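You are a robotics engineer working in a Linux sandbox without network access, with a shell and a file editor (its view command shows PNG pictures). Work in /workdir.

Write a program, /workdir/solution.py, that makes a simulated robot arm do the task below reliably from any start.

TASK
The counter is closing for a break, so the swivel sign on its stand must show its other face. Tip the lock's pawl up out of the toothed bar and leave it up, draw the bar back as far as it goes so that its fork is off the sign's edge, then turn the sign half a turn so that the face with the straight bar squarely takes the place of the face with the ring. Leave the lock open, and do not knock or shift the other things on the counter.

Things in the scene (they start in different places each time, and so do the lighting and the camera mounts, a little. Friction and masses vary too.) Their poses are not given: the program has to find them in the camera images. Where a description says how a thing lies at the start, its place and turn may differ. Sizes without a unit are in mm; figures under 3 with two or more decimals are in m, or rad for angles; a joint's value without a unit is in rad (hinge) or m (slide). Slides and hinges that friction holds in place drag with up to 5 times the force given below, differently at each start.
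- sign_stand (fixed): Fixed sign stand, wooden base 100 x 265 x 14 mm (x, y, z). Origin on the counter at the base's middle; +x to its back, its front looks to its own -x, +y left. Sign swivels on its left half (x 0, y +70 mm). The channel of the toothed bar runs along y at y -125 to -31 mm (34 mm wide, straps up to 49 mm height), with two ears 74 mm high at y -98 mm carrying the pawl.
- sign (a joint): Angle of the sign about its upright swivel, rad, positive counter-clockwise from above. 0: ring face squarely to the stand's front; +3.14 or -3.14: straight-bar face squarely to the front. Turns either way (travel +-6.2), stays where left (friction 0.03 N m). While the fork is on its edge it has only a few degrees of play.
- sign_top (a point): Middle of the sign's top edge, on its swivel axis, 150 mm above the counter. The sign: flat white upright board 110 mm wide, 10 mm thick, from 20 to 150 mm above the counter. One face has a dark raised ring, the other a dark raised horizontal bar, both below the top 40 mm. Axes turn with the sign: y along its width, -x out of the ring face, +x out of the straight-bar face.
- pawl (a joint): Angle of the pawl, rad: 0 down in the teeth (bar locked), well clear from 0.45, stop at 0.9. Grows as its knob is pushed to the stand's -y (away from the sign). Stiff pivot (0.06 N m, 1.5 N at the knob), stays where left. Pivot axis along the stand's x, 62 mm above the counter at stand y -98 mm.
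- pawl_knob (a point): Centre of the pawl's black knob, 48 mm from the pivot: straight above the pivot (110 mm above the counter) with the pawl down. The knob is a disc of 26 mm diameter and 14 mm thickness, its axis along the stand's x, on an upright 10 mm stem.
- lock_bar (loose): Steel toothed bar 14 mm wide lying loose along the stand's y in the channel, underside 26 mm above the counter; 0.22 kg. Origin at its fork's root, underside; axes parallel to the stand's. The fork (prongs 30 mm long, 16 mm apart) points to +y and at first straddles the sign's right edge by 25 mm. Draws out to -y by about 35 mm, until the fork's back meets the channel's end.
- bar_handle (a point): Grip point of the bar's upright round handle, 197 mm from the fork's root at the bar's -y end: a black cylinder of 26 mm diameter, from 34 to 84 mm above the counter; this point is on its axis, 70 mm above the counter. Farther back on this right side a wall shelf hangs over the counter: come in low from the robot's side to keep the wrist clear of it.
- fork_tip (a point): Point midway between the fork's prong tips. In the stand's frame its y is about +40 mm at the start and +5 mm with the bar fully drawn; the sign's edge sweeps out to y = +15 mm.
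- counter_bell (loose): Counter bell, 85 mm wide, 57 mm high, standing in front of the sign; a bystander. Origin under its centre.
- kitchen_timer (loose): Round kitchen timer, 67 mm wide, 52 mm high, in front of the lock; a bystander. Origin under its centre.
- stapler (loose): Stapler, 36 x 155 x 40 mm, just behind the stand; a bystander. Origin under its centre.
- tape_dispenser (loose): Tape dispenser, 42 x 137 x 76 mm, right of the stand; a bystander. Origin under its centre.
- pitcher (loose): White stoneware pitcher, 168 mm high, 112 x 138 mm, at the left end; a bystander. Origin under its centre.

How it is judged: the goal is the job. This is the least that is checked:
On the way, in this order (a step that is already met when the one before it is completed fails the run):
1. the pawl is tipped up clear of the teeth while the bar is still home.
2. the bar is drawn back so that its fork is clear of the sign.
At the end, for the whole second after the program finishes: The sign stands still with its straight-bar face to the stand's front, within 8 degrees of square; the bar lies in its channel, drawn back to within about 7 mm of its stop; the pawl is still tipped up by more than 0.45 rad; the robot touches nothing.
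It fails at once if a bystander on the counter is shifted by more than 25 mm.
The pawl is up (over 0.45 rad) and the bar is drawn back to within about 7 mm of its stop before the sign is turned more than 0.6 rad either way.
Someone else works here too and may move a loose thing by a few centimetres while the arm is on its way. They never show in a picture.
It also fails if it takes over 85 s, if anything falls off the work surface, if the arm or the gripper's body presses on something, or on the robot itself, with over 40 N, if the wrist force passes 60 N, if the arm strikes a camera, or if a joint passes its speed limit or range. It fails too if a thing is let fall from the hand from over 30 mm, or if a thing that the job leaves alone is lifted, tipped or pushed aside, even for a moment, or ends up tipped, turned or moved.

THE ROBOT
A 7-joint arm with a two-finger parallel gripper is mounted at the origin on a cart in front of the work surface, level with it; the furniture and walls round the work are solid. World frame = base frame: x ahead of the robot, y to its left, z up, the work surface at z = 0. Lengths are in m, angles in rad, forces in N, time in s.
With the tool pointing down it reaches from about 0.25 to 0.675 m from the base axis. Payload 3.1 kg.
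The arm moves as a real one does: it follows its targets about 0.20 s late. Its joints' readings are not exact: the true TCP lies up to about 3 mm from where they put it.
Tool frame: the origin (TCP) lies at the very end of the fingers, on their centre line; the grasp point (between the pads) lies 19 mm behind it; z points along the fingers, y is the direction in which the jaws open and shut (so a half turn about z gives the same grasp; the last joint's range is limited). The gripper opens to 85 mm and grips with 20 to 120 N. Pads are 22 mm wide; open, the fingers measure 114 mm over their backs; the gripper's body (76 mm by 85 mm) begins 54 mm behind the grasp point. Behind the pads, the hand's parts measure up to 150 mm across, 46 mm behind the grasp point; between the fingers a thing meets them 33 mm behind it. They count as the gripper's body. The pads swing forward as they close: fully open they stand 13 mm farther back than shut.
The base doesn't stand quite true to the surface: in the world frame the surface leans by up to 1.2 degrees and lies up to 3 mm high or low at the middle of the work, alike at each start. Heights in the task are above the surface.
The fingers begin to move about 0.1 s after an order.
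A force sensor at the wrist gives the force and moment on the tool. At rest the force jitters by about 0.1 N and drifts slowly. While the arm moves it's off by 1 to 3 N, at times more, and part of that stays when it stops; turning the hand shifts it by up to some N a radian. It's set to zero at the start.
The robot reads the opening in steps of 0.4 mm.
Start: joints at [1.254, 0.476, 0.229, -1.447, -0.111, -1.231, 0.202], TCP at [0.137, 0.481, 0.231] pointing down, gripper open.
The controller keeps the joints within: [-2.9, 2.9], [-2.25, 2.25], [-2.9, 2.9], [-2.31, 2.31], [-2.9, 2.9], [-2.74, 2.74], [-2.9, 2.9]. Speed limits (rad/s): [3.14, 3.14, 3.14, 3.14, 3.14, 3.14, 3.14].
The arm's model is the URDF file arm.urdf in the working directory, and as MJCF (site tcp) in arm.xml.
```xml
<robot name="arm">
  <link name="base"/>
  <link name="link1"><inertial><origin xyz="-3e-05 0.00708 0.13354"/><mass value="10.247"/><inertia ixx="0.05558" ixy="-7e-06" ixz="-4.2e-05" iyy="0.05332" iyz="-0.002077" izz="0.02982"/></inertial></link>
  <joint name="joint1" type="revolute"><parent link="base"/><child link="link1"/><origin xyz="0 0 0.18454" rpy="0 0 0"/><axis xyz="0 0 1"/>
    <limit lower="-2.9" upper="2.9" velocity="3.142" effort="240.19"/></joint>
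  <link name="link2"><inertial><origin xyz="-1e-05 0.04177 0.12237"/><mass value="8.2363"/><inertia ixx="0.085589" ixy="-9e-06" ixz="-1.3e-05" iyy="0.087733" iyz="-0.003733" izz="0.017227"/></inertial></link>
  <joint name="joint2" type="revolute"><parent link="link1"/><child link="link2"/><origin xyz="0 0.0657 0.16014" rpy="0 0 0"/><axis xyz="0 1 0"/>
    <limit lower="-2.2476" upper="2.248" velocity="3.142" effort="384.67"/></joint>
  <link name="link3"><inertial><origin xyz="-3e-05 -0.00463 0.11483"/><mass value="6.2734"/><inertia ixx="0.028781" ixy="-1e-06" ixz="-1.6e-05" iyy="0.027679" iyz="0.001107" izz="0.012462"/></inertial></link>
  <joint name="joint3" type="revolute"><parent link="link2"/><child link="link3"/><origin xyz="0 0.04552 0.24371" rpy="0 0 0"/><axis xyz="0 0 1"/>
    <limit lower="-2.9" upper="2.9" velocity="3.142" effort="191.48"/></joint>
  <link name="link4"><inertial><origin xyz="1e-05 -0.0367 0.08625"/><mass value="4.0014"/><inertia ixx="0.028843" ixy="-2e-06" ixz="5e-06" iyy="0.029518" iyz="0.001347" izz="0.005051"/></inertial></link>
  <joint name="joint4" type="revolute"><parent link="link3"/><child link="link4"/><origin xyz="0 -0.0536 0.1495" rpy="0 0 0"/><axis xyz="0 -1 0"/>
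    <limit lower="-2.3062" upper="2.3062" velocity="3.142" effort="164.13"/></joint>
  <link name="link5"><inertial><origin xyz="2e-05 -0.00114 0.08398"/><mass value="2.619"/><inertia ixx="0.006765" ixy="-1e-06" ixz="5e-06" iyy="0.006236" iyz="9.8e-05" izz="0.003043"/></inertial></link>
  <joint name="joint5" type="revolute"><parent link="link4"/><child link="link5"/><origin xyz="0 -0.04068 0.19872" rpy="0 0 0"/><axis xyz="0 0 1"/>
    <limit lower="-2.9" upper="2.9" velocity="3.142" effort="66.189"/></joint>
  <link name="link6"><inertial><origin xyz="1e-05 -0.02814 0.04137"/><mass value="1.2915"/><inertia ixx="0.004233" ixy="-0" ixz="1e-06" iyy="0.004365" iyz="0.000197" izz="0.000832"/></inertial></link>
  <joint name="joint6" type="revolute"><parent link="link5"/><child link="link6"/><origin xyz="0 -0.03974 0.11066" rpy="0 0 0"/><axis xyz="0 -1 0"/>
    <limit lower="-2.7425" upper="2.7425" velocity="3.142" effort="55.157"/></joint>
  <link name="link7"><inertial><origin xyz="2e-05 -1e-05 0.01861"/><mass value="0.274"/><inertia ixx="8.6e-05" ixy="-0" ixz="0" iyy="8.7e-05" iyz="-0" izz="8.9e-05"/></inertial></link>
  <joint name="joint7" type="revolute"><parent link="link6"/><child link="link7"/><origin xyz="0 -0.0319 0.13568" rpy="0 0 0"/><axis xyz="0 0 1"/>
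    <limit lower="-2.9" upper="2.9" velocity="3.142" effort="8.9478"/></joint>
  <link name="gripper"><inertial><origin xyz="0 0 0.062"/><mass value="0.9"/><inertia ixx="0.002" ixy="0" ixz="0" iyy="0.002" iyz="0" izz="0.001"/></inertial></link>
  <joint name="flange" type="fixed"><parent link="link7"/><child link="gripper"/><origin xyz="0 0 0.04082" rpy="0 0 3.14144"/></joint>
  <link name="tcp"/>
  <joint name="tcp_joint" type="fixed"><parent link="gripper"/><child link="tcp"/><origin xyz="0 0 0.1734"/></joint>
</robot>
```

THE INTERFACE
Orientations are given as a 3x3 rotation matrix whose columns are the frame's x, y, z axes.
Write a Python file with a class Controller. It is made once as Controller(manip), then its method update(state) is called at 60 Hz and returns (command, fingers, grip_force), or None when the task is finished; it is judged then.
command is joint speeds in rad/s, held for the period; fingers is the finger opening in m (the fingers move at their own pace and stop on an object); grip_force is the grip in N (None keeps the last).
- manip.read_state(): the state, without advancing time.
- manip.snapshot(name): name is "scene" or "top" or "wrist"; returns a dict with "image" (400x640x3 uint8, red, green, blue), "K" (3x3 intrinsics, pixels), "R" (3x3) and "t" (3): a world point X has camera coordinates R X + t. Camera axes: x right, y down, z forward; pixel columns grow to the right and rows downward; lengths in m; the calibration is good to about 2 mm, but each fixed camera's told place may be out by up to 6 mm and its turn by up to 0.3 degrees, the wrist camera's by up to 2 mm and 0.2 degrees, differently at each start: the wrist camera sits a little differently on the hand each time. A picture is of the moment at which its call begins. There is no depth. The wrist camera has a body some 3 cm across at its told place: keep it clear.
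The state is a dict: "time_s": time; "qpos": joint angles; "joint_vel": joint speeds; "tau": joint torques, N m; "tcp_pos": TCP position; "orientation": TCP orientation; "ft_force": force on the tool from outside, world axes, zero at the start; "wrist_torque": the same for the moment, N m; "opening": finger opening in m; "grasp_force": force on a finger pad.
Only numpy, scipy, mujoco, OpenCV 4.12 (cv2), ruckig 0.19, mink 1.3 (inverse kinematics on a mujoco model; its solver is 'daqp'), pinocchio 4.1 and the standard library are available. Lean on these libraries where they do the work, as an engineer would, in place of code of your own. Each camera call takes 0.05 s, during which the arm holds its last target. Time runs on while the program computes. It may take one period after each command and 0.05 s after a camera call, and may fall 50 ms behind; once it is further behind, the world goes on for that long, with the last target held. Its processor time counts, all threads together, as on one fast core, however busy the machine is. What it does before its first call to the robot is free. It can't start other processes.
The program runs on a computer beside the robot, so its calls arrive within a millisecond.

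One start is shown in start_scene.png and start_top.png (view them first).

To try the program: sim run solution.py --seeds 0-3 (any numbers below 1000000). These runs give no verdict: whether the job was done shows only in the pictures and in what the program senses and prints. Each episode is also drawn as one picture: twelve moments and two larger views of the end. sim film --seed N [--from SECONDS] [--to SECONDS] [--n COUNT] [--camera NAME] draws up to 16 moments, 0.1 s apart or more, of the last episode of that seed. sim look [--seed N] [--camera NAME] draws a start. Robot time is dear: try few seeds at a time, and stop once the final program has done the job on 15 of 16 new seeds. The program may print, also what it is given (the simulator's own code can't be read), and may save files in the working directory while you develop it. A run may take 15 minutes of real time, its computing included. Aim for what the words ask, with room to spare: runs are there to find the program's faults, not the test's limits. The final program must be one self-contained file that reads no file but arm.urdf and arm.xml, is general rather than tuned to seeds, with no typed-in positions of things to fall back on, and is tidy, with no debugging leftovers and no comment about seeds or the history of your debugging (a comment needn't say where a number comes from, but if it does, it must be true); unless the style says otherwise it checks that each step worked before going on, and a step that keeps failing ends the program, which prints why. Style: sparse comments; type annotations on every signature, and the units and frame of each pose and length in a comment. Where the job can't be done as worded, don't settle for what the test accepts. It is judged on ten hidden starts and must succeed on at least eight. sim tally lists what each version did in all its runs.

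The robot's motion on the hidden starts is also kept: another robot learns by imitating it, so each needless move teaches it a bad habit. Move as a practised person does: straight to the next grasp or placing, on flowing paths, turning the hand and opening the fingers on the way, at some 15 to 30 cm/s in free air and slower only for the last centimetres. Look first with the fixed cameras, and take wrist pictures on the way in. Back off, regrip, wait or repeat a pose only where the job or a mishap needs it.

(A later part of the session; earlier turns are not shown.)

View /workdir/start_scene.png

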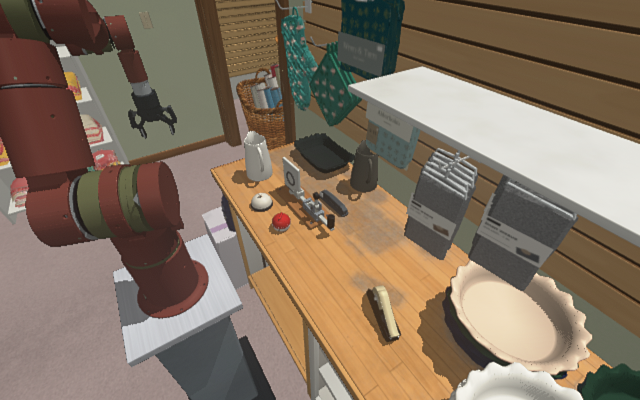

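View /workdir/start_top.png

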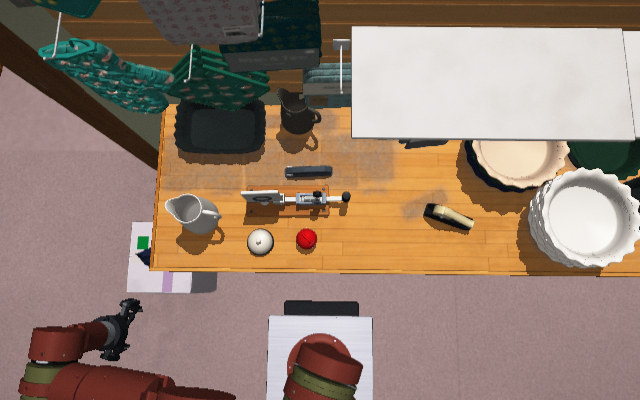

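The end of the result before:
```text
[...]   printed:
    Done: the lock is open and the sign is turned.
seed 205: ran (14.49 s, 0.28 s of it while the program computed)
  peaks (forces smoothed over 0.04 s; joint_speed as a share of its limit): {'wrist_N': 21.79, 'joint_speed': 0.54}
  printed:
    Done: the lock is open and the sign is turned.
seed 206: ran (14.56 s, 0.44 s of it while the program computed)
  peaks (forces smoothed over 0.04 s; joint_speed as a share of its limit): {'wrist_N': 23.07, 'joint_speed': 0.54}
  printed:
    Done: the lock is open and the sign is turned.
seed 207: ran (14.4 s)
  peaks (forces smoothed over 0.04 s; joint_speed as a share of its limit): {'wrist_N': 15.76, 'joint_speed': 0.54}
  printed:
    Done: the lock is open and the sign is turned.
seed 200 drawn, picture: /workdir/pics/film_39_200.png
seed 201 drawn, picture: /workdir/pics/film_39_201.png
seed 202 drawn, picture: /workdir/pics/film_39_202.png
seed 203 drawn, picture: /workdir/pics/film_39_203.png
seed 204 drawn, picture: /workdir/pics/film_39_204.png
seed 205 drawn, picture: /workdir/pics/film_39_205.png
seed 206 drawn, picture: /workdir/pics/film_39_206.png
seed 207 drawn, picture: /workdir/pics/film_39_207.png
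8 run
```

```bash
cd /workdir; sim run solution.py --seeds 208-215; python - <<'E'
import cv2,glob,numpy as np
for n,R in enumerate((range(200,208),range(208,216))):
    t=[]
    for s in R:
        im=cv2.imread(glob.glob(f'pics/film_*_{s}.png')[0])[675:]
        t.append(np.hstack([im[:,130:580],cv2.resize(im[110:335,700:975],None,fx=2,fy=2,interpolation=cv2.INTER_CUBIC)]))
    cv2.imwrite(f'pics/end{n}.png',np.vstack([np.hstack(t[i:i+2]) for i in range(0,8,2)]))
E
```

View /workdir/pics/end0.png

View /workdir/pics/end1.png

```text
seed 208: ran (14.47 s, 0.12 s of it while the program computed)
  peaks (forces smoothed over 0.04 s; joint_speed as a share of its limit): {'wrist_N': 20.55, 'joint_speed': 0.54}
  printed:
    Done: the lock is open and the sign is turned.
seed 209: ran (14.43 s, 0.07 s of it while the program computed)
  peaks (forces smoothed over 0.04 s; joint_speed as a share of its limit): {'wrist_N': 25.25, 'joint_speed': 0.54}
  printed:
    Done: the lock is open and the sign is turned.
seed 210: ran (14.42 s, 0.09 s of it while the program computed)
  peaks (forces smoothed over 0.04 s; joint_speed as a share of its limit): {'wrist_N': 22.25, 'joint_speed': 0.54}
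  printed:
    Done: the lock is open and the sign is turned.
seed 211: ran (14.23 s, 0.12 s of it while the program computed)
  peaks (forces smoothed over 0.04 s; joint_speed as a share of its limit): {'wrist_N': 20.32, 'joint_speed': 0.54}
  printed:
    Done: the lock is open and the sign is turned.
seed 212: ran (14.35 s)
  peaks (forces smoothed over 0.04 s; joint_speed as a share of its limit): {'wrist_N': 20.13, 'joint_speed': 0.54}
  printed:
    Done: the lock is open and the sign is turned.
seed 213: ran (14.08 s)
  peaks (forces smoothed over 0.04 s; joint_speed as a share of its limit): {'wrist_N': 24.13, 'joint_speed': 0.54}
  printed:
    Done: the lock is open and the sign is turned.
seed 214: ran (14.48 s, 0.15 s of it while the program computed)
  peaks (forces smoothed over 0.04 s; joint_speed as a share of its limit): {'wrist_N': 23.16, 'joint_speed': 0.54}
  printed:
    Done: the lock is open and the sign is turned.
seed 215: ran (14.61 s, 0.14 s of it while the program computed)
  peaks (forces smoothed over 0.04 s; joint_speed as a share of its limit): {'wrist_N': 16.14, 'joint_speed': 0.54}
  printed:
    Done: the lock is open and the sign is turned.
seed 208 drawn, picture: /workdir/pics/film_47_208.png
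seed 209 drawn, picture: /workdir/pics/film_47_209.png
seed 210 drawn, picture: /workdir/pics/film_47_210.png
seed 211 drawn, picture: /workdir/pics/film_47_211.png
seed 212 drawn, picture: /workdir/pics/film_47_212.png
seed 213 drawn, picture: /workdir/pics/film_47_213.png
seed 214 drawn, picture: /workdir/pics/film_47_214.png
seed 215 drawn, picture: /workdir/pics/film_47_215.png
8 run
```

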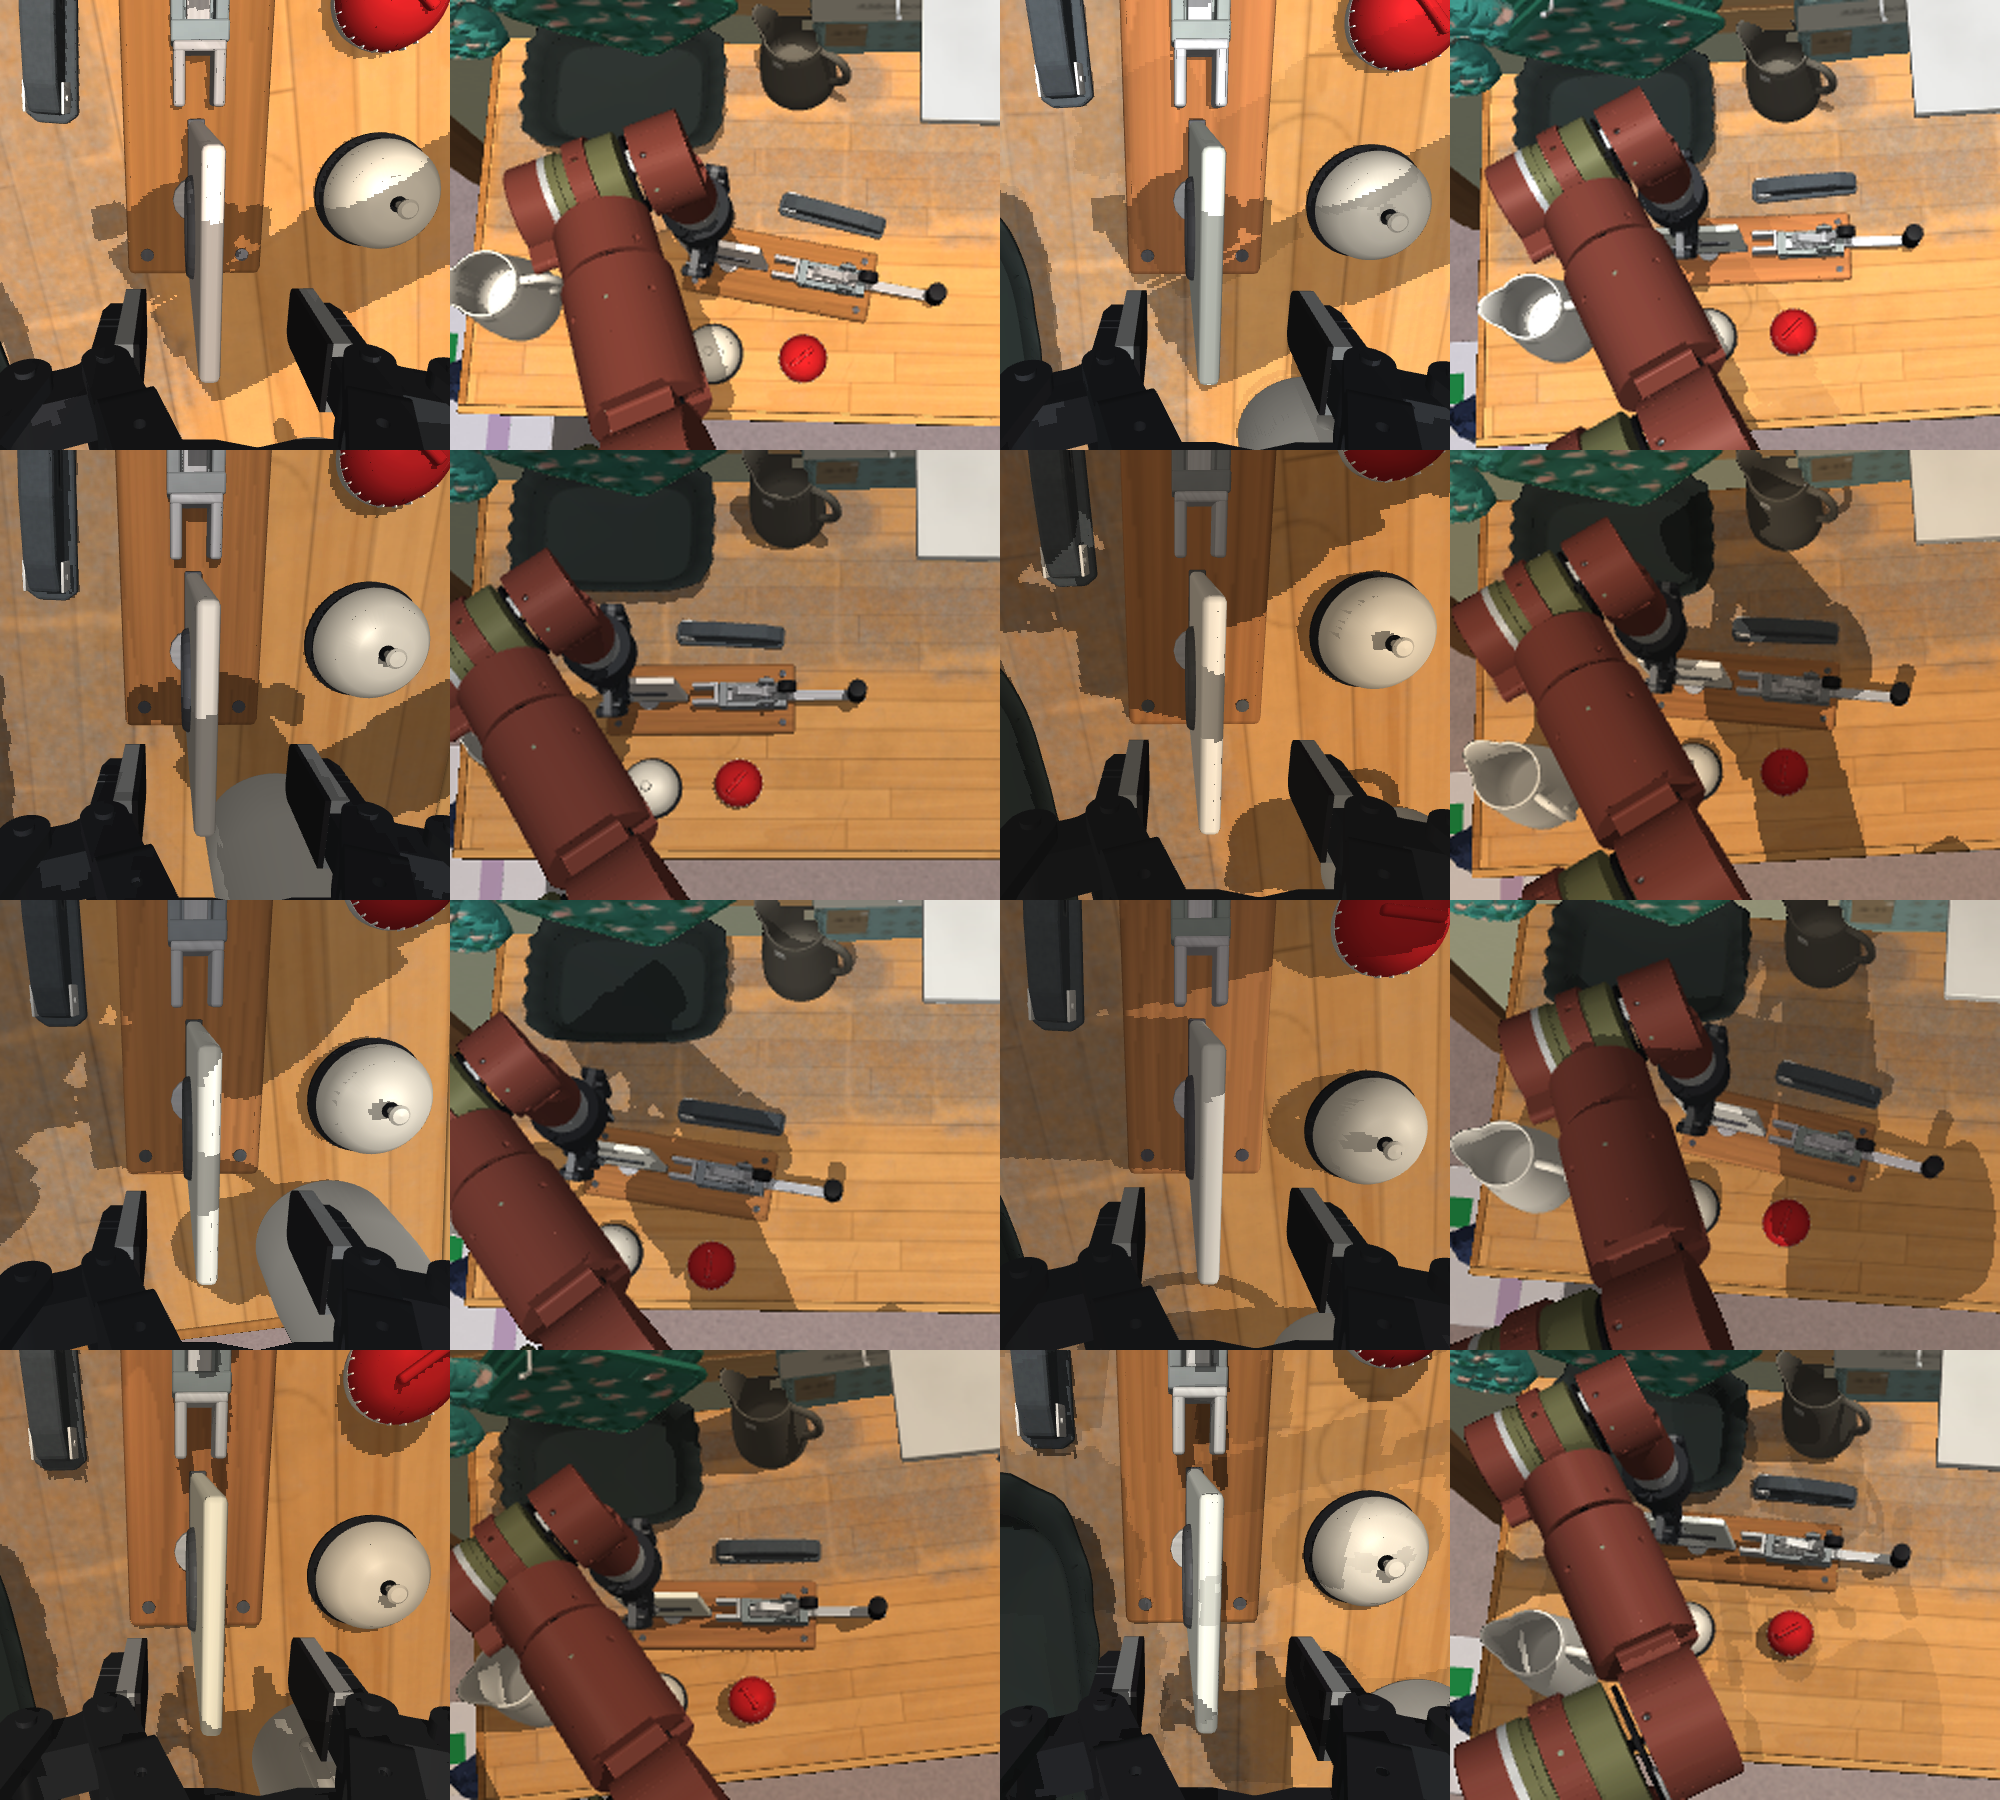

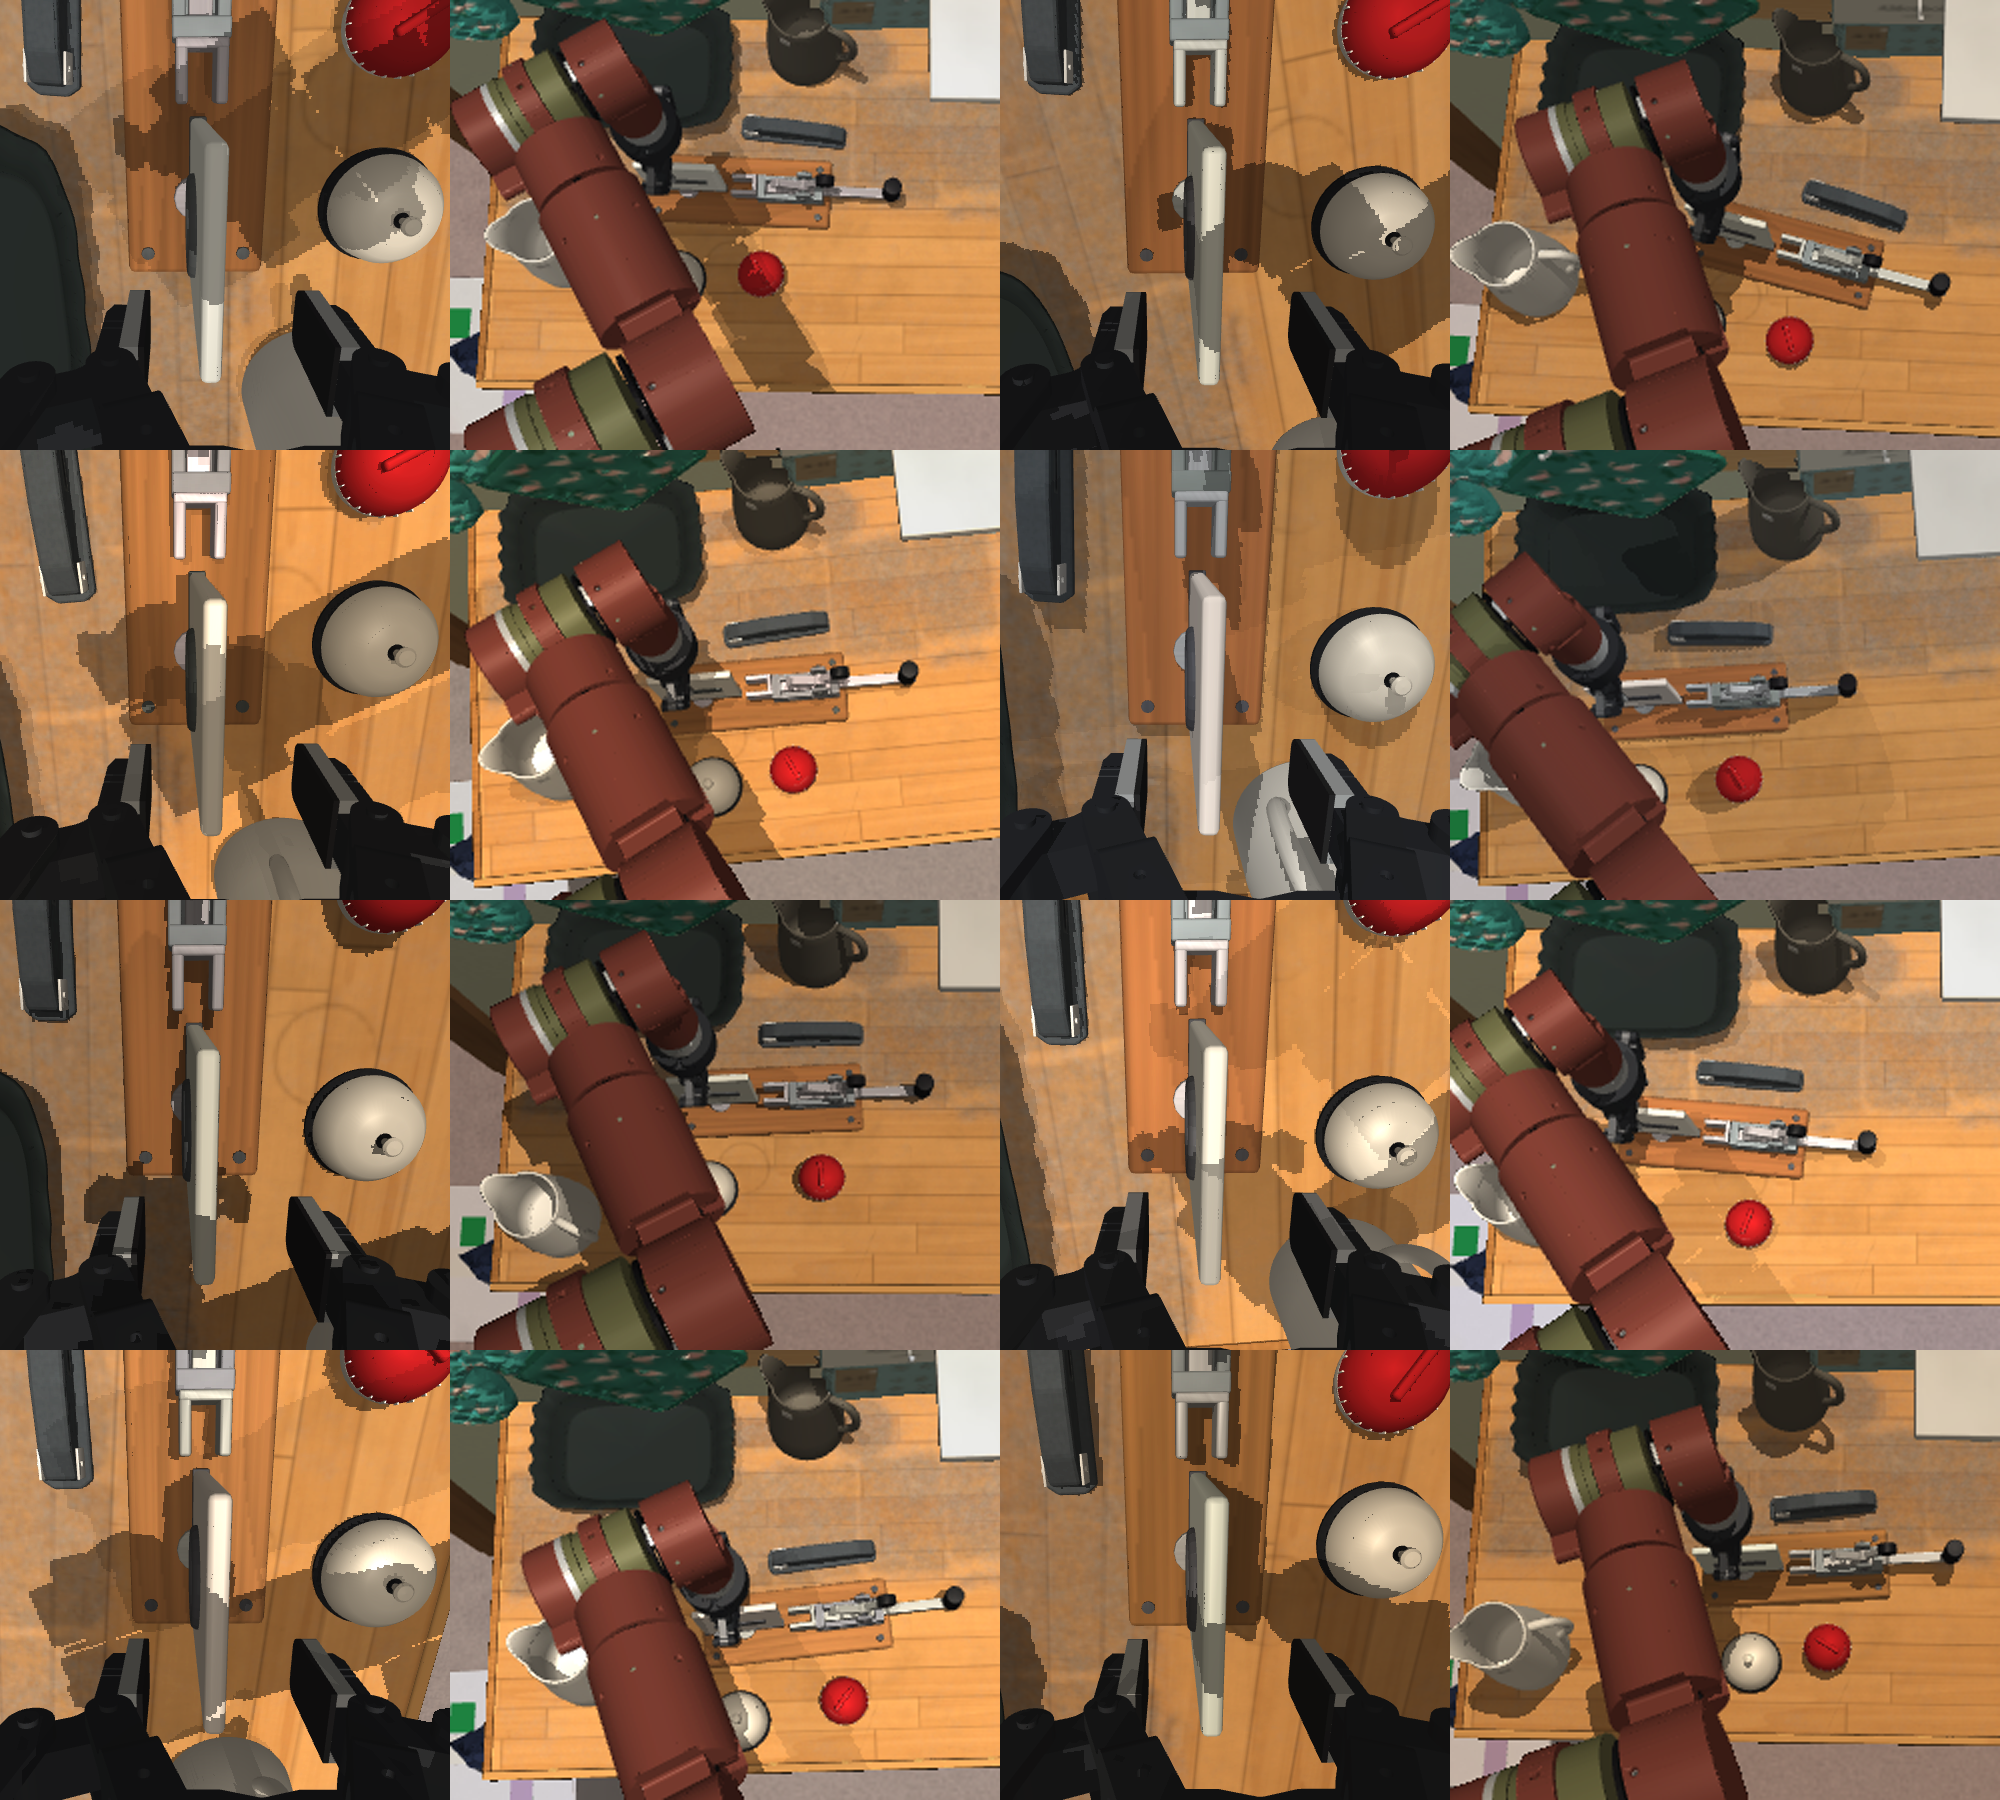

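```bash
cd /workdir; sim film --seed 211 --from 9 --to 13.2 --n 8 --camera scene; sim tally; sed -n '1,/^class Controller/p' solution.py; python - <<'E'
import cv2,glob
cv2.imwrite('pics/last.png',cv2.imread(sorted(glob.glob('pics/part_*_211.png'))[-1]))
E
```

View /workdir/pics/last.png

```text
picture: /workdir/pics/part_1_211.png
version 1, snap.py: 12 runs, on seeds 0-11; peak wrist force 0 N, highest fall 0 mm, largest shift of a thing to be left alone 0 mm
version 2, probe.py: 4 runs, on seeds 0-3; peak wrist force 2 N, highest fall 0 mm, largest shift of a thing to be left alone 0 mm
version 3, dbg.py: 2 runs, on seeds 0-1; peak wrist force 22 N, highest fall 0 mm, largest shift of a thing to be left alone 0 mm
version 4, dbg.py: 2 runs, on seeds 1-2; peak wrist force 22 N, highest fall 0 mm, largest shift of a thing to be left alone 0 mm
version 5, fault.py: 1 runs, on seeds 3; peak wrist force 23 N, highest fall 0 mm, largest shift of a thing to be left alone 0 mm
version 6, dbg.py: 3 runs, on seeds 9-11; peak wrist force 22 N, highest fall 0 mm, largest shift of a thing to be left alone 0 mm
version 7, dbg.py: 3 runs, on seeds 11,100,129; peak wrist force 24 N, highest fall 0 mm, largest shift of a thing to be left alone 0 mm
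version 8, dbg.py: 3 runs, on seeds 6-7,100; peak wrist force 24 N, highest fall 0 mm, largest shift of a thing to be left alone 0 mm
version 9, fault.py: 1 runs, on seeds 4; peak wrist force 21 N, highest fall 0 mm, largest shift of a thing to be left alone 0 mm
version 10, solution.py as it stands: 16 runs, on seeds 200-215; peak wrist force 25 N, highest fall 0 mm, largest shift of a thing to be left alone 0 mm
"""Open the lock of a swivel sign and turn the sign to its other face.

Units are m, rad, N and s, and px in pictures. The world frame is the robot's base frame.
The stand frame has its origin on the counter under the stand's middle, x to the stand's
back, y to its left and z up. All three grasps have the jaws along the stand's x.
"""
from __future__ import annotations

from collections.abc import Callable, Generator, Iterator
from dataclasses import dataclass
from typing import Any

import cv2
import mink
import mujoco
import numpy as np
import ruckig
from scipy.interpolate import BPoly, PchipInterpolator
from scipy.optimize import least_squares
from scipy.spatial.transform import Rotation, Slerp

cv2.setNumThreads(1)  # processor time is counted over all threads

Array = np.ndarray
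Picture = dict[str, Array]
Steps = Generator[None, None, None]  # yields once per control period

DT = 1 / 60  # s
START_JOINTS = np.array([1.254, 0.476, 0.229, -1.447, -0.111, -1.231, 0.202])  # rad
JOINT_SPEED = 2.6  # rad/s
JOINT_COST = np.array([1.0, 1.0, 1.0, 1.0, 0.6, 0.6, 0.15]) * 1e-2

# The stand's parts: m, stand frame.
PAWL_PIVOT = np.array([0.0, -0.098, 0.062])
PAWL_ARM = 0.048
HANDLE_HOME = np.array([0.0, -0.187, 0.059])  # middle of the cylinder
PRONG_HOME = np.array([-0.0115, 0.040, 0.032])  # low on the tip of the fork's front prong
BAR_TRAVEL = 0.035
SIGN_TOP = np.array([0.0, 0.070, 0.150])
SCREWS = np.array([(x, y, 0.0145) for y in (-0.118, 0.112) for x in (-0.035, 0.035)])
KNOB_WIDTH, HANDLE_WIDTH, SIGN_WIDTH = 0.014, 0.026, 0.010  # between the jaws

PAWL_GOAL, PAWL_CLEAR = 0.82, 0.60  # rad
BAR_TOLERANCE = 0.004  # m short of the stop
SIGN_GOAL = -np.pi  # rad; clockwise keeps the last joint within its range
LEAN = np.radians(20)  # at the lock the wrist leans toward the sign, away from the shelf
POINTING_DOWN = Rotation.from_matrix([[0, 1, 0], [1, 0, 0], [0, 0, -1]])  # tool, stand frame
OPEN = 0.050  # m
GRIP = 20.0  # N
STOP_FORCE, BUMP_FORCE, HELD_FORCE = 7.0, 18.0, 40.0  # N
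YIELD_RATE, YIELD_DEADBAND = 5e-4, 1.5  # m/s per N, N
ATTEMPTS = 3


class StepFailed(Exception):
    """A step did not have the effect it should."""


@dataclass(frozen=True)
class Pose:
    pos: Array  # m, in the frame named where the pose is used
    rot: Rotation

    def __mul__(self, other: Pose) -> Pose:
        return Pose(self.apply(other.pos), self.rot * other.rot)

    def apply(self, points: Array) -> Array:
        return self.pos + points @ self.rot.as_matrix().T

    def inverse(self) -> Pose:
        return Pose(-self.rot.inv().apply(self.pos), self.rot.inv())


Path = Callable[[float], Pose]  # 0..1 -> TCP pose in the stand frame


# ---------------------------------------------------------------- vision

def camera_matrix(picture: Picture) -> Array:
    return picture["K"] @ np.c_[picture["R"], picture["t"]]


def project(picture: Picture, points: Array) -> Array:
    """World points (m) to pixels."""
    pixels = cv2.perspectiveTransform(points.reshape(1, -1, 3), camera_matrix(picture))
    return pixels.reshape(*points.shape[:-1], 2)


def back_project(picture: Picture, pixels: Array, height: float) -> Array:
    """Pixels to world points (m) at the given world height (m)."""
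    eye = -picture["R"].T @ picture["t"]
    rays = np.c_[pixels, np.ones(len(pixels))] @ np.linalg.inv(picture["K"]).T @ picture["R"]
    return eye + rays * (height - eye[2]) / rays[:, 2:]


def sample(image: Array, pixels: Array) -> Array:
    return cv2.remap(image, pixels.astype(np.float32), None, cv2.INTER_LINEAR,
                     borderMode=cv2.BORDER_REPLICATE)


def grid(reach: float, step: float, dims: int) -> Array:
    axis = np.arange(-reach, reach + step / 2, step)
    return np.stack(np.meshgrid(*[axis] * dims), -1).reshape(-1, dims)


def cylinder(radius: float, length: float) -> Array:
    """Points (m) on both rims of an upright cylinder, about its middle."""
    angles = np.linspace(0, 2 * np.pi, 24, endpoint=False)
    return np.array([(radius * np.cos(a), radius * np.sin(a), z)
                     for z in (-length / 2, length / 2) for a in angles])


# m, about each part's middle; the knob and the handle have bevelled rims.
SCREW_SHAPE = cylinder(0.0045, 0.001)
KNOB_SHAPE = np.r_[cylinder(0.0127, 0.011), cylinder(0.0112, KNOB_WIDTH)][:, ::-1]
HANDLE_SHAPE = np.r_[cylinder(0.013, 0.043), cylinder(0.0105, 0.049)]


def knob_centre(pawl: float) -> Array:
    """The knob's centre (m, stand frame) at a pawl angle (rad)."""
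    return PAWL_PIVOT + PAWL_ARM * np.array([0.0, -np.sin(pawl), np.cos(pawl)])


def stand_template() -> tuple[Array, Array]:
    """Points (m, stand frame) and their weights for looking black, grey or wooden from above."""
    ring = np.linspace(0, 2 * np.pi, 8, endpoint=False)
    along_sign = np.linspace(20, 120, 9)
    groups = [  # mm
        ((1, 0, 0), [(8 * np.cos(a), -187 + 8 * np.sin(a), 80) for a in ring]),
        ((1, 0, 0), [(3 * np.cos(a), -98 + 9 * np.sin(a), 112) for a in ring]),
        ((0, 1, 0), [(0, y, z) for y in along_sign for z in (135, 148)]),
        ((0, -0.5, 0), [(14, y, 150) for y in along_sign] + [(0, 132, 150)]),
        ((0, 1, 0), [(0, y, 34) for y in (-165, -155, -145, -135, -20, -10, 0)]
         + [(x, y, 45) for x in (-13, 13) for y in (-70, -55, -40)]),
        ((0, 0, 1), [(-35, y, 14) for y in np.linspace(-110, 100, 12)]
         + [(x, y, 34) for x in (-16, 16) for y in (-160, -145, -15)]
         + [(20 * np.cos(a), -187 - 22 * np.sin(a), 75) for a in ring[:5]]),
    ]
    points = np.concatenate([group for _, group in groups]) / 1000
    weights = np.concatenate([np.tile(np.divide(weight, len(group)), (len(group), 1))
                              for weight, group in groups])
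    return points, weights


def find_stand(picture: Picture) -> Array | None:
    """The stand's rough x, y (m) and yaw (rad) in the world frame, from the top camera."""
    image = picture["image"].astype(np.float32)
    value = image.max(axis=2)
    surround = cv2.blur(cv2.morphologyEx(value, cv2.MORPH_CLOSE, np.ones((21, 21))), (9, 9))
    black = np.clip((0.63 - value / (surround + 5)) / 0.2, 0, 1)
    wood = np.clip(((image[..., 0] - image[..., 2]) / (value + 10) - 0.2) / 0.2, 0, 1)
    looks = cv2.GaussianBlur(np.dstack([black, (1 - wood) * (1 - black), wood * (1 - black)]),
                             (0, 0), 0.8)
    points, weights = stand_template()

    def score(places: Array) -> Array:
        turned = (Rotation.from_euler("z", places[:, 2:]).as_matrix() @ points.T).swapaxes(1, 2)
        world = turned + (places * [1, 1, 0])[:, None]
        return (sample(looks, project(picture, world)) * weights).sum(axis=(1, 2))

    def best_of(places: Array) -> Array:
        return places[score(places).argmax()]

    # Every small black spot within reach is tried as the bar's handle.
    spots = cv2.GaussianBlur(black, (0, 0), 2.5) - cv2.GaussianBlur(black, (0, 0), 6)
    rows, columns = np.nonzero((spots == cv2.dilate(spots, np.ones((7, 7)))) & (spots > 0.2))
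    handles = back_project(picture, np.c_[columns, rows], HANDLE_HOME[2])
    yaws = np.radians(np.arange(-60, 60, 1.5))
    about_handle = np.c_[HANDLE_HOME[1] * np.sin(yaws), -HANDLE_HOME[1] * np.cos(yaws), yaws]
    candidates = [best_of(about_handle + [x, y, 0])
                  for x, y, _ in handles if x > 0 and 0.25 < np.hypot(x, y) < 0.75]
    if not candidates:
        return None
    best = best_of(np.array(candidates))
    for step in (0.002, 0.0007):
        best = best_of(best + grid(3, 1, 3) * [step, step, 5 * step])
    return best if score(best[None])[0] > 3.8 else None


class WristView:
    """A wrist picture in which convex parts are found by the contrast along their outlines."""

    def __init__(self, picture: Picture) -> None:
        self.picture = picture
        image = cv2.GaussianBlur(picture["image"].astype(np.float32), (0, 0), 0.7)
        # Glare lifts every pixel by a share of its surroundings; the black fingers show how much.
        small = image[::8, ::8]
        glow = cv2.GaussianBlur(small, (0, 0), 6) + 1
        glare = 0.8 * np.percentile(small[..., 0] / glow[..., 0], 2) * glow
        red, _, blue = cv2.split(np.maximum(image - cv2.resize(glare, image.shape[1::-1]), 0))
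        self.woodiness = np.maximum(red - blue, 0) / (red + 10)  # little changed by shadows
        self.brightness = np.log(red + 15)

    def contrast(self, cue: Array, shape: Array, shifts: Array, gap: float) -> Array:
        """How much the cue rises outward across the outline of shape (m, world), per shift (px)."""
        hull = cv2.convexHull(project(self.picture, shape).astype(np.float32))[:, 0]
        hull = np.r_[hull, hull[:1]]
        arc = np.r_[0, np.cumsum(np.linalg.norm(np.diff(hull, axis=0), axis=1))]
        even = np.linspace(0, arc[-1], int(np.clip(arc[-1] / 3, 12, 32)), endpoint=False)
        outline = np.c_[np.interp(even, arc, hull[:, 0]), np.interp(even, arc, hull[:, 1])]
        tangent = np.roll(outline, -1, axis=0) - np.roll(outline, 1, axis=0)
        outward = gap * tangent[:, ::-1] * [1, -1] / np.linalg.norm(tangent, axis=1)[:, None]
        shifted = outline + shifts[:, None]
        rise = sample(cue, shifted + outward) - sample(cue, shifted - outward)
        return np.sqrt(np.clip(rise, 0, None)).mean(axis=1) ** 2

    def locate(self, cue: Array, shape: Array, reach: float, least: float) -> Array | None:
        """The pixel of the shape's middle, searched for within reach (px) of where it should be."""
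        middle = project(self.picture, shape.mean(axis=0))
        if np.any(middle < 8) or np.any(middle > np.array(cue.shape[::-1]) - 8):
            return None
        shifts = grid(reach, 1, 2)
        scores = self.contrast(cue, shape, shifts, 2.0)
        best = shifts[scores.argmax()]
        if scores.max() < least or np.abs(best).max() >= reach:
            return None
        shifts = best + grid(1.5, 0.25, 2)
        return middle + shifts[self.contrast(cue, shape, shifts, 1.2).argmax()]


class Stand:
    """What is known of the stand: its pose, fitted to all wrist sightings, and its joints."""

    # x, y, z (m, world), roll, pitch, yaw (rad), the handle's x and y play (m, stand frame)
    SPREAD = np.array([0.01, 0.01, 0.004, 0.015, 0.015, 0.02, 0.002, 0.003])
    KNOB, HANDLE = len(SCREWS), len(SCREWS) + 1

    def __init__(self, place: Array) -> None:
        self.prior = np.array([place[0], place[1], 0, 0, 0, place[2], 0, 0])
        self.fit = self.prior.copy()
        self.sightings: list[tuple[Array, int, Array]] = []  # camera matrix, landmark, pixel
        self.pawl = 0.0  # rad
        self.drawn = 0.0  # m
        self.sign = 0.0  # rad

    @staticmethod
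    def frame(fit: Array) -> Pose:
        """The stand frame in the world frame."""
        return Pose(fit[:3].copy(), Rotation.from_euler("xyz", fit[3:6]))

    @staticmethod
    def landmarks(fit: Array) -> Array:
        """Screws, knob and handle (m, stand frame) with the lock shut."""
        return np.r_[SCREWS, [knob_centre(0.0), HANDLE_HOME + [fit[6], fit[7], 0]]]

    def handle(self, drawn: float) -> Array:
        """The handle's middle (m, stand frame) with the bar drawn this far (m) from home."""
        return HANDLE_HOME + [self.fit[6], -drawn, 0]

    def is_located(self) -> bool:
        seen = {landmark for _, landmark, _ in self.sightings}
        return len(seen) >= 3 and bool(seen & {self.KNOB, self.HANDLE})

    def sight_screws(self, view: WristView) -> None:
        reach = 12 if len(self.sightings) >= 2 else 28
        for landmark in range(len(SCREWS)):
            self._sight(view, view.woodiness, landmark, SCREW_SHAPE, reach, 0.23)
        self._refit()

    def sight_shut_lock(self, view: WristView) -> None:
        self._sight(view, view.brightness, self.KNOB, KNOB_SHAPE, 10, 0.25)
        self._sight(view, view.brightness, self.HANDLE, HANDLE_SHAPE, 10, 0.3)
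        self._refit()
        self.drawn = -self.fit[7]

    def read_pawl(self, view: WristView) -> None:
        """Try the knob's outline at each angle, allowing 3 mm of error across the view."""
        frame, angles = self.frame(self.fit), np.arange(0, 0.93, 0.04)
        depth = camera_matrix(view.picture)[2] @ np.r_[frame.apply(knob_centre(self.pawl)), 1]
        shifts = grid(0.003, 0.0005, 2) * view.picture["K"][0, 0] / depth
        scores = [view.contrast(view.brightness, frame.apply(KNOB_SHAPE + knob_centre(angle)),
                                shifts, 2.0).max() for angle in angles]
        if max(scores) < 0.15:
            raise StepFailed("the pawl's knob cannot be seen")
        self.pawl = angles[np.argmax(scores)]

    def read_bar(self, view: WristView) -> None:
        """Find where the grey prong ends against the wooden base."""
        draws = np.arange(-0.003, BAR_TRAVEL + 0.005, 0.0005)
        frame = self.frame(self.fit)
        tips = frame.apply(PRONG_HOME - np.outer(draws, [0, 1, 0]))[:, None]
        patch = frame.rot.apply(grid(0.002, 0.001, 2) @ np.eye(2, 3) + [0, 0.0025, 0])
        scores = (sample(view.woodiness, project(view.picture, tips + patch))
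                  - sample(view.woodiness, project(view.picture, tips - patch))).mean(axis=1)
        if scores.max() < 0.15:
            raise StepFailed("the bar's fork cannot be seen")
        self.drawn = draws[scores.argmax()]

    def _sight(self, view: WristView, cue: Array, landmark: int, shape: Array,
               reach: float, least: float) -> None:
        world = self.frame(self.fit).apply(shape + self.landmarks(self.fit)[landmark])
        pixel = view.locate(cue, world, reach, least)
        if pixel is not None:
            self.sightings.append((camera_matrix(view.picture), landmark, pixel))

    def _refit(self) -> None:
        if not self.sightings:
            return
        cameras, landmarks, pixels = map(np.array, zip(*self.sightings))

        def misfit(fit: Array) -> Array:
            world = self.frame(fit).apply(self.landmarks(fit)[landmarks])
            rays = np.einsum("nij,nj->ni", cameras[..., :3], world) + cameras[..., 3]
            errors = (rays[:, :2] / rays[:, 2:] - pixels).ravel() / 0.7
            return np.r_[errors / (1 + errors**2) ** 0.25, (fit - self.prior) / self.SPREAD]

        self.fit = least_squares(misfit, self.fit, method="lm", x_scale=self.SPREAD, ftol=1e-3).x


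# ---------------------------------------------------------------- poses and paths

def hand_pose(point: Array, depth: float, lean: float, turn: float = 0.0) -> Pose:
    """TCP pose (stand frame) with the fingertips depth (m) past a point (m, stand frame).

    The wrist leans (rad) toward the stand's +y, and the hand is turned (rad) about its z.
    """
    rot = Rotation.from_euler("xz", [-lean, turn]) * POINTING_DOWN
    return Pose(point + rot.apply([0, 0, depth]), rot)


def knob_grasp(pawl: float) -> Pose:
    return hand_pose(knob_centre(pawl), 0.010, LEAN)


def handle_grasp(middle: Array) -> Pose:
    return hand_pose(middle + [0, 0, 0.013], 0.014, LEAN)


def sign_grasp(angle: float) -> Pose:
    return hand_pose(SIGN_TOP, 0.027, 0.0, angle)


def behind(pose: Pose, distance: float) -> Array:
    """The point (m, in the pose's frame) this far (m) back along the fingers."""
    return pose.apply(np.array([0, 0, -distance]))


def curve(start: Pose, controls: list[Array], end: Pose,
          turning: tuple[float, float] = (0.0, 1.0)) -> Path:
    """A Bezier curve (m, stand frame); the hand turns during the given share of it."""
    position = BPoly(np.array([start.pos, *controls, end.pos])[:, None], [0, 1])
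    rotation = Slerp([0, 1], Rotation.concatenate([start.rot, end.rot]))

    def path(u: float) -> Pose:
        share = np.interp(u, turning, (0, 1))
        return Pose(position(u), rotation(share * share * (3 - 2 * share)))

    return path


def stride(a: Pose, b: Pose) -> float:
    """The distance (m) between two poses in one frame; a turn of 1 rad counts as 0.1 m."""
    return max(np.linalg.norm(b.pos - a.pos), 0.1 * (b.rot * a.rot.inv()).magnitude())


def timing(length: float, speed: float, slow_length: float, slow_speed: float) -> Iterator[float]:
    """Distance covered (m) at each period, from rest to rest, with a slow last stretch."""
    legs = [(length - slow_length, slow_speed, speed)] if 0 < 2 * slow_length < length else []
    legs.append((length, 0.0, slow_speed if slow_length else speed))
    motion, trajectory = ruckig.InputParameter(1), ruckig.Trajectory(1)
    motion.max_acceleration, motion.max_jerk = [0.7], [6.0]
    clock = DT
    for distance, end_speed, top_speed in legs:
        motion.target_position, motion.target_velocity = [distance], [end_speed]
        motion.max_velocity = [top_speed]
        ruckig.Ruckig(1).calculate(motion, trajectory)
        while clock < trajectory.duration:
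            yield trajectory.at_time(clock)[0][0]
            clock += DT
        clock -= trajectory.duration
        motion.current_position, motion.current_velocity = [distance], [end_speed]
    yield length


def traverse(path: Path, speed: float, slow_length: float = 0.0,
             slow_speed: float = 0.0) -> Iterator[Pose]:
    """The path's pose at each period. Lengths are strides (m), speeds in m/s."""
    shares = np.linspace(0, 1, 41)
    poses = [path(u) for u in shares]
    arc = np.cumsum([0] + [max(stride(a, b), 1e-6) for a, b in zip(poses, poses[1:])])
    share_at = PchipInterpolator(arc, shares)
    for distance in timing(arc[-1], speed, slow_length, slow_speed):
        yield path(float(share_at(distance)))


# ---------------------------------------------------------------- the job

class Controller:
```

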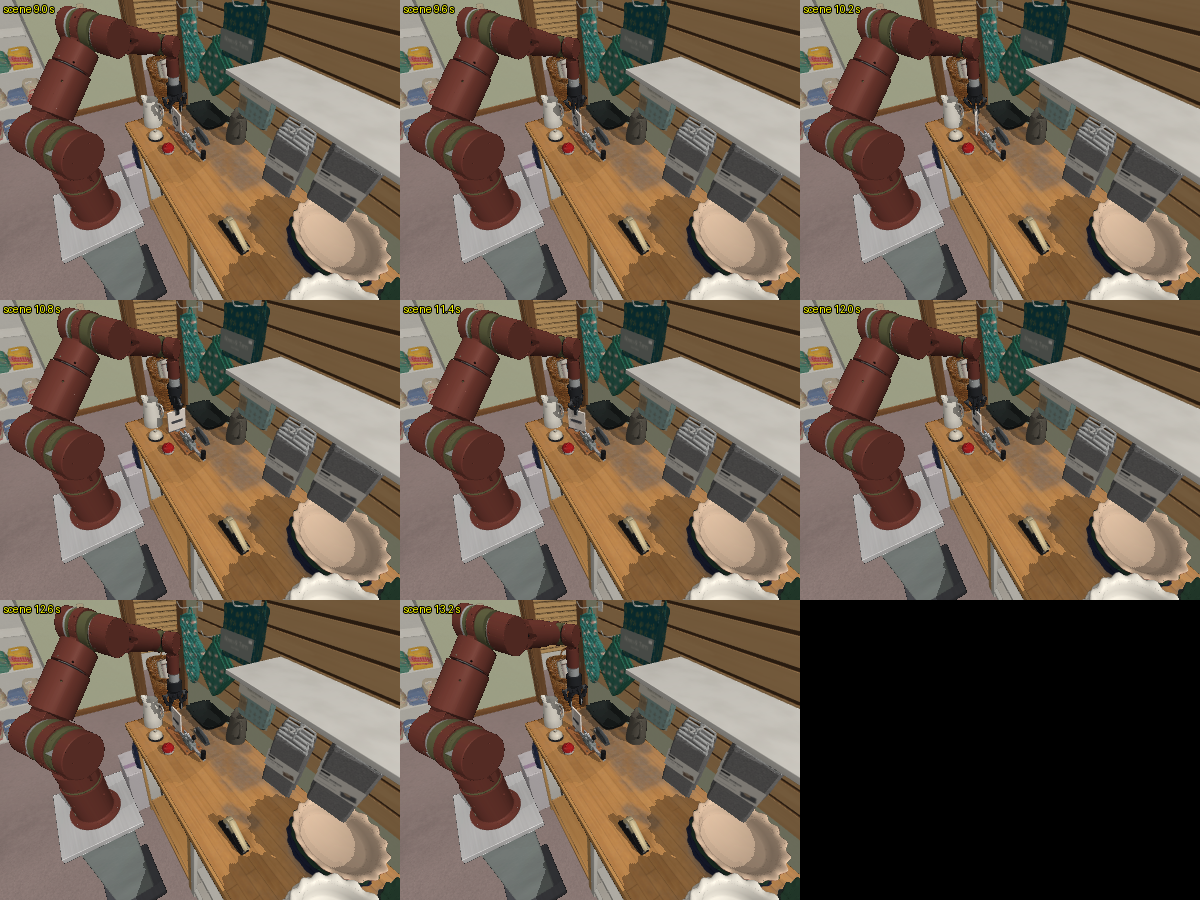

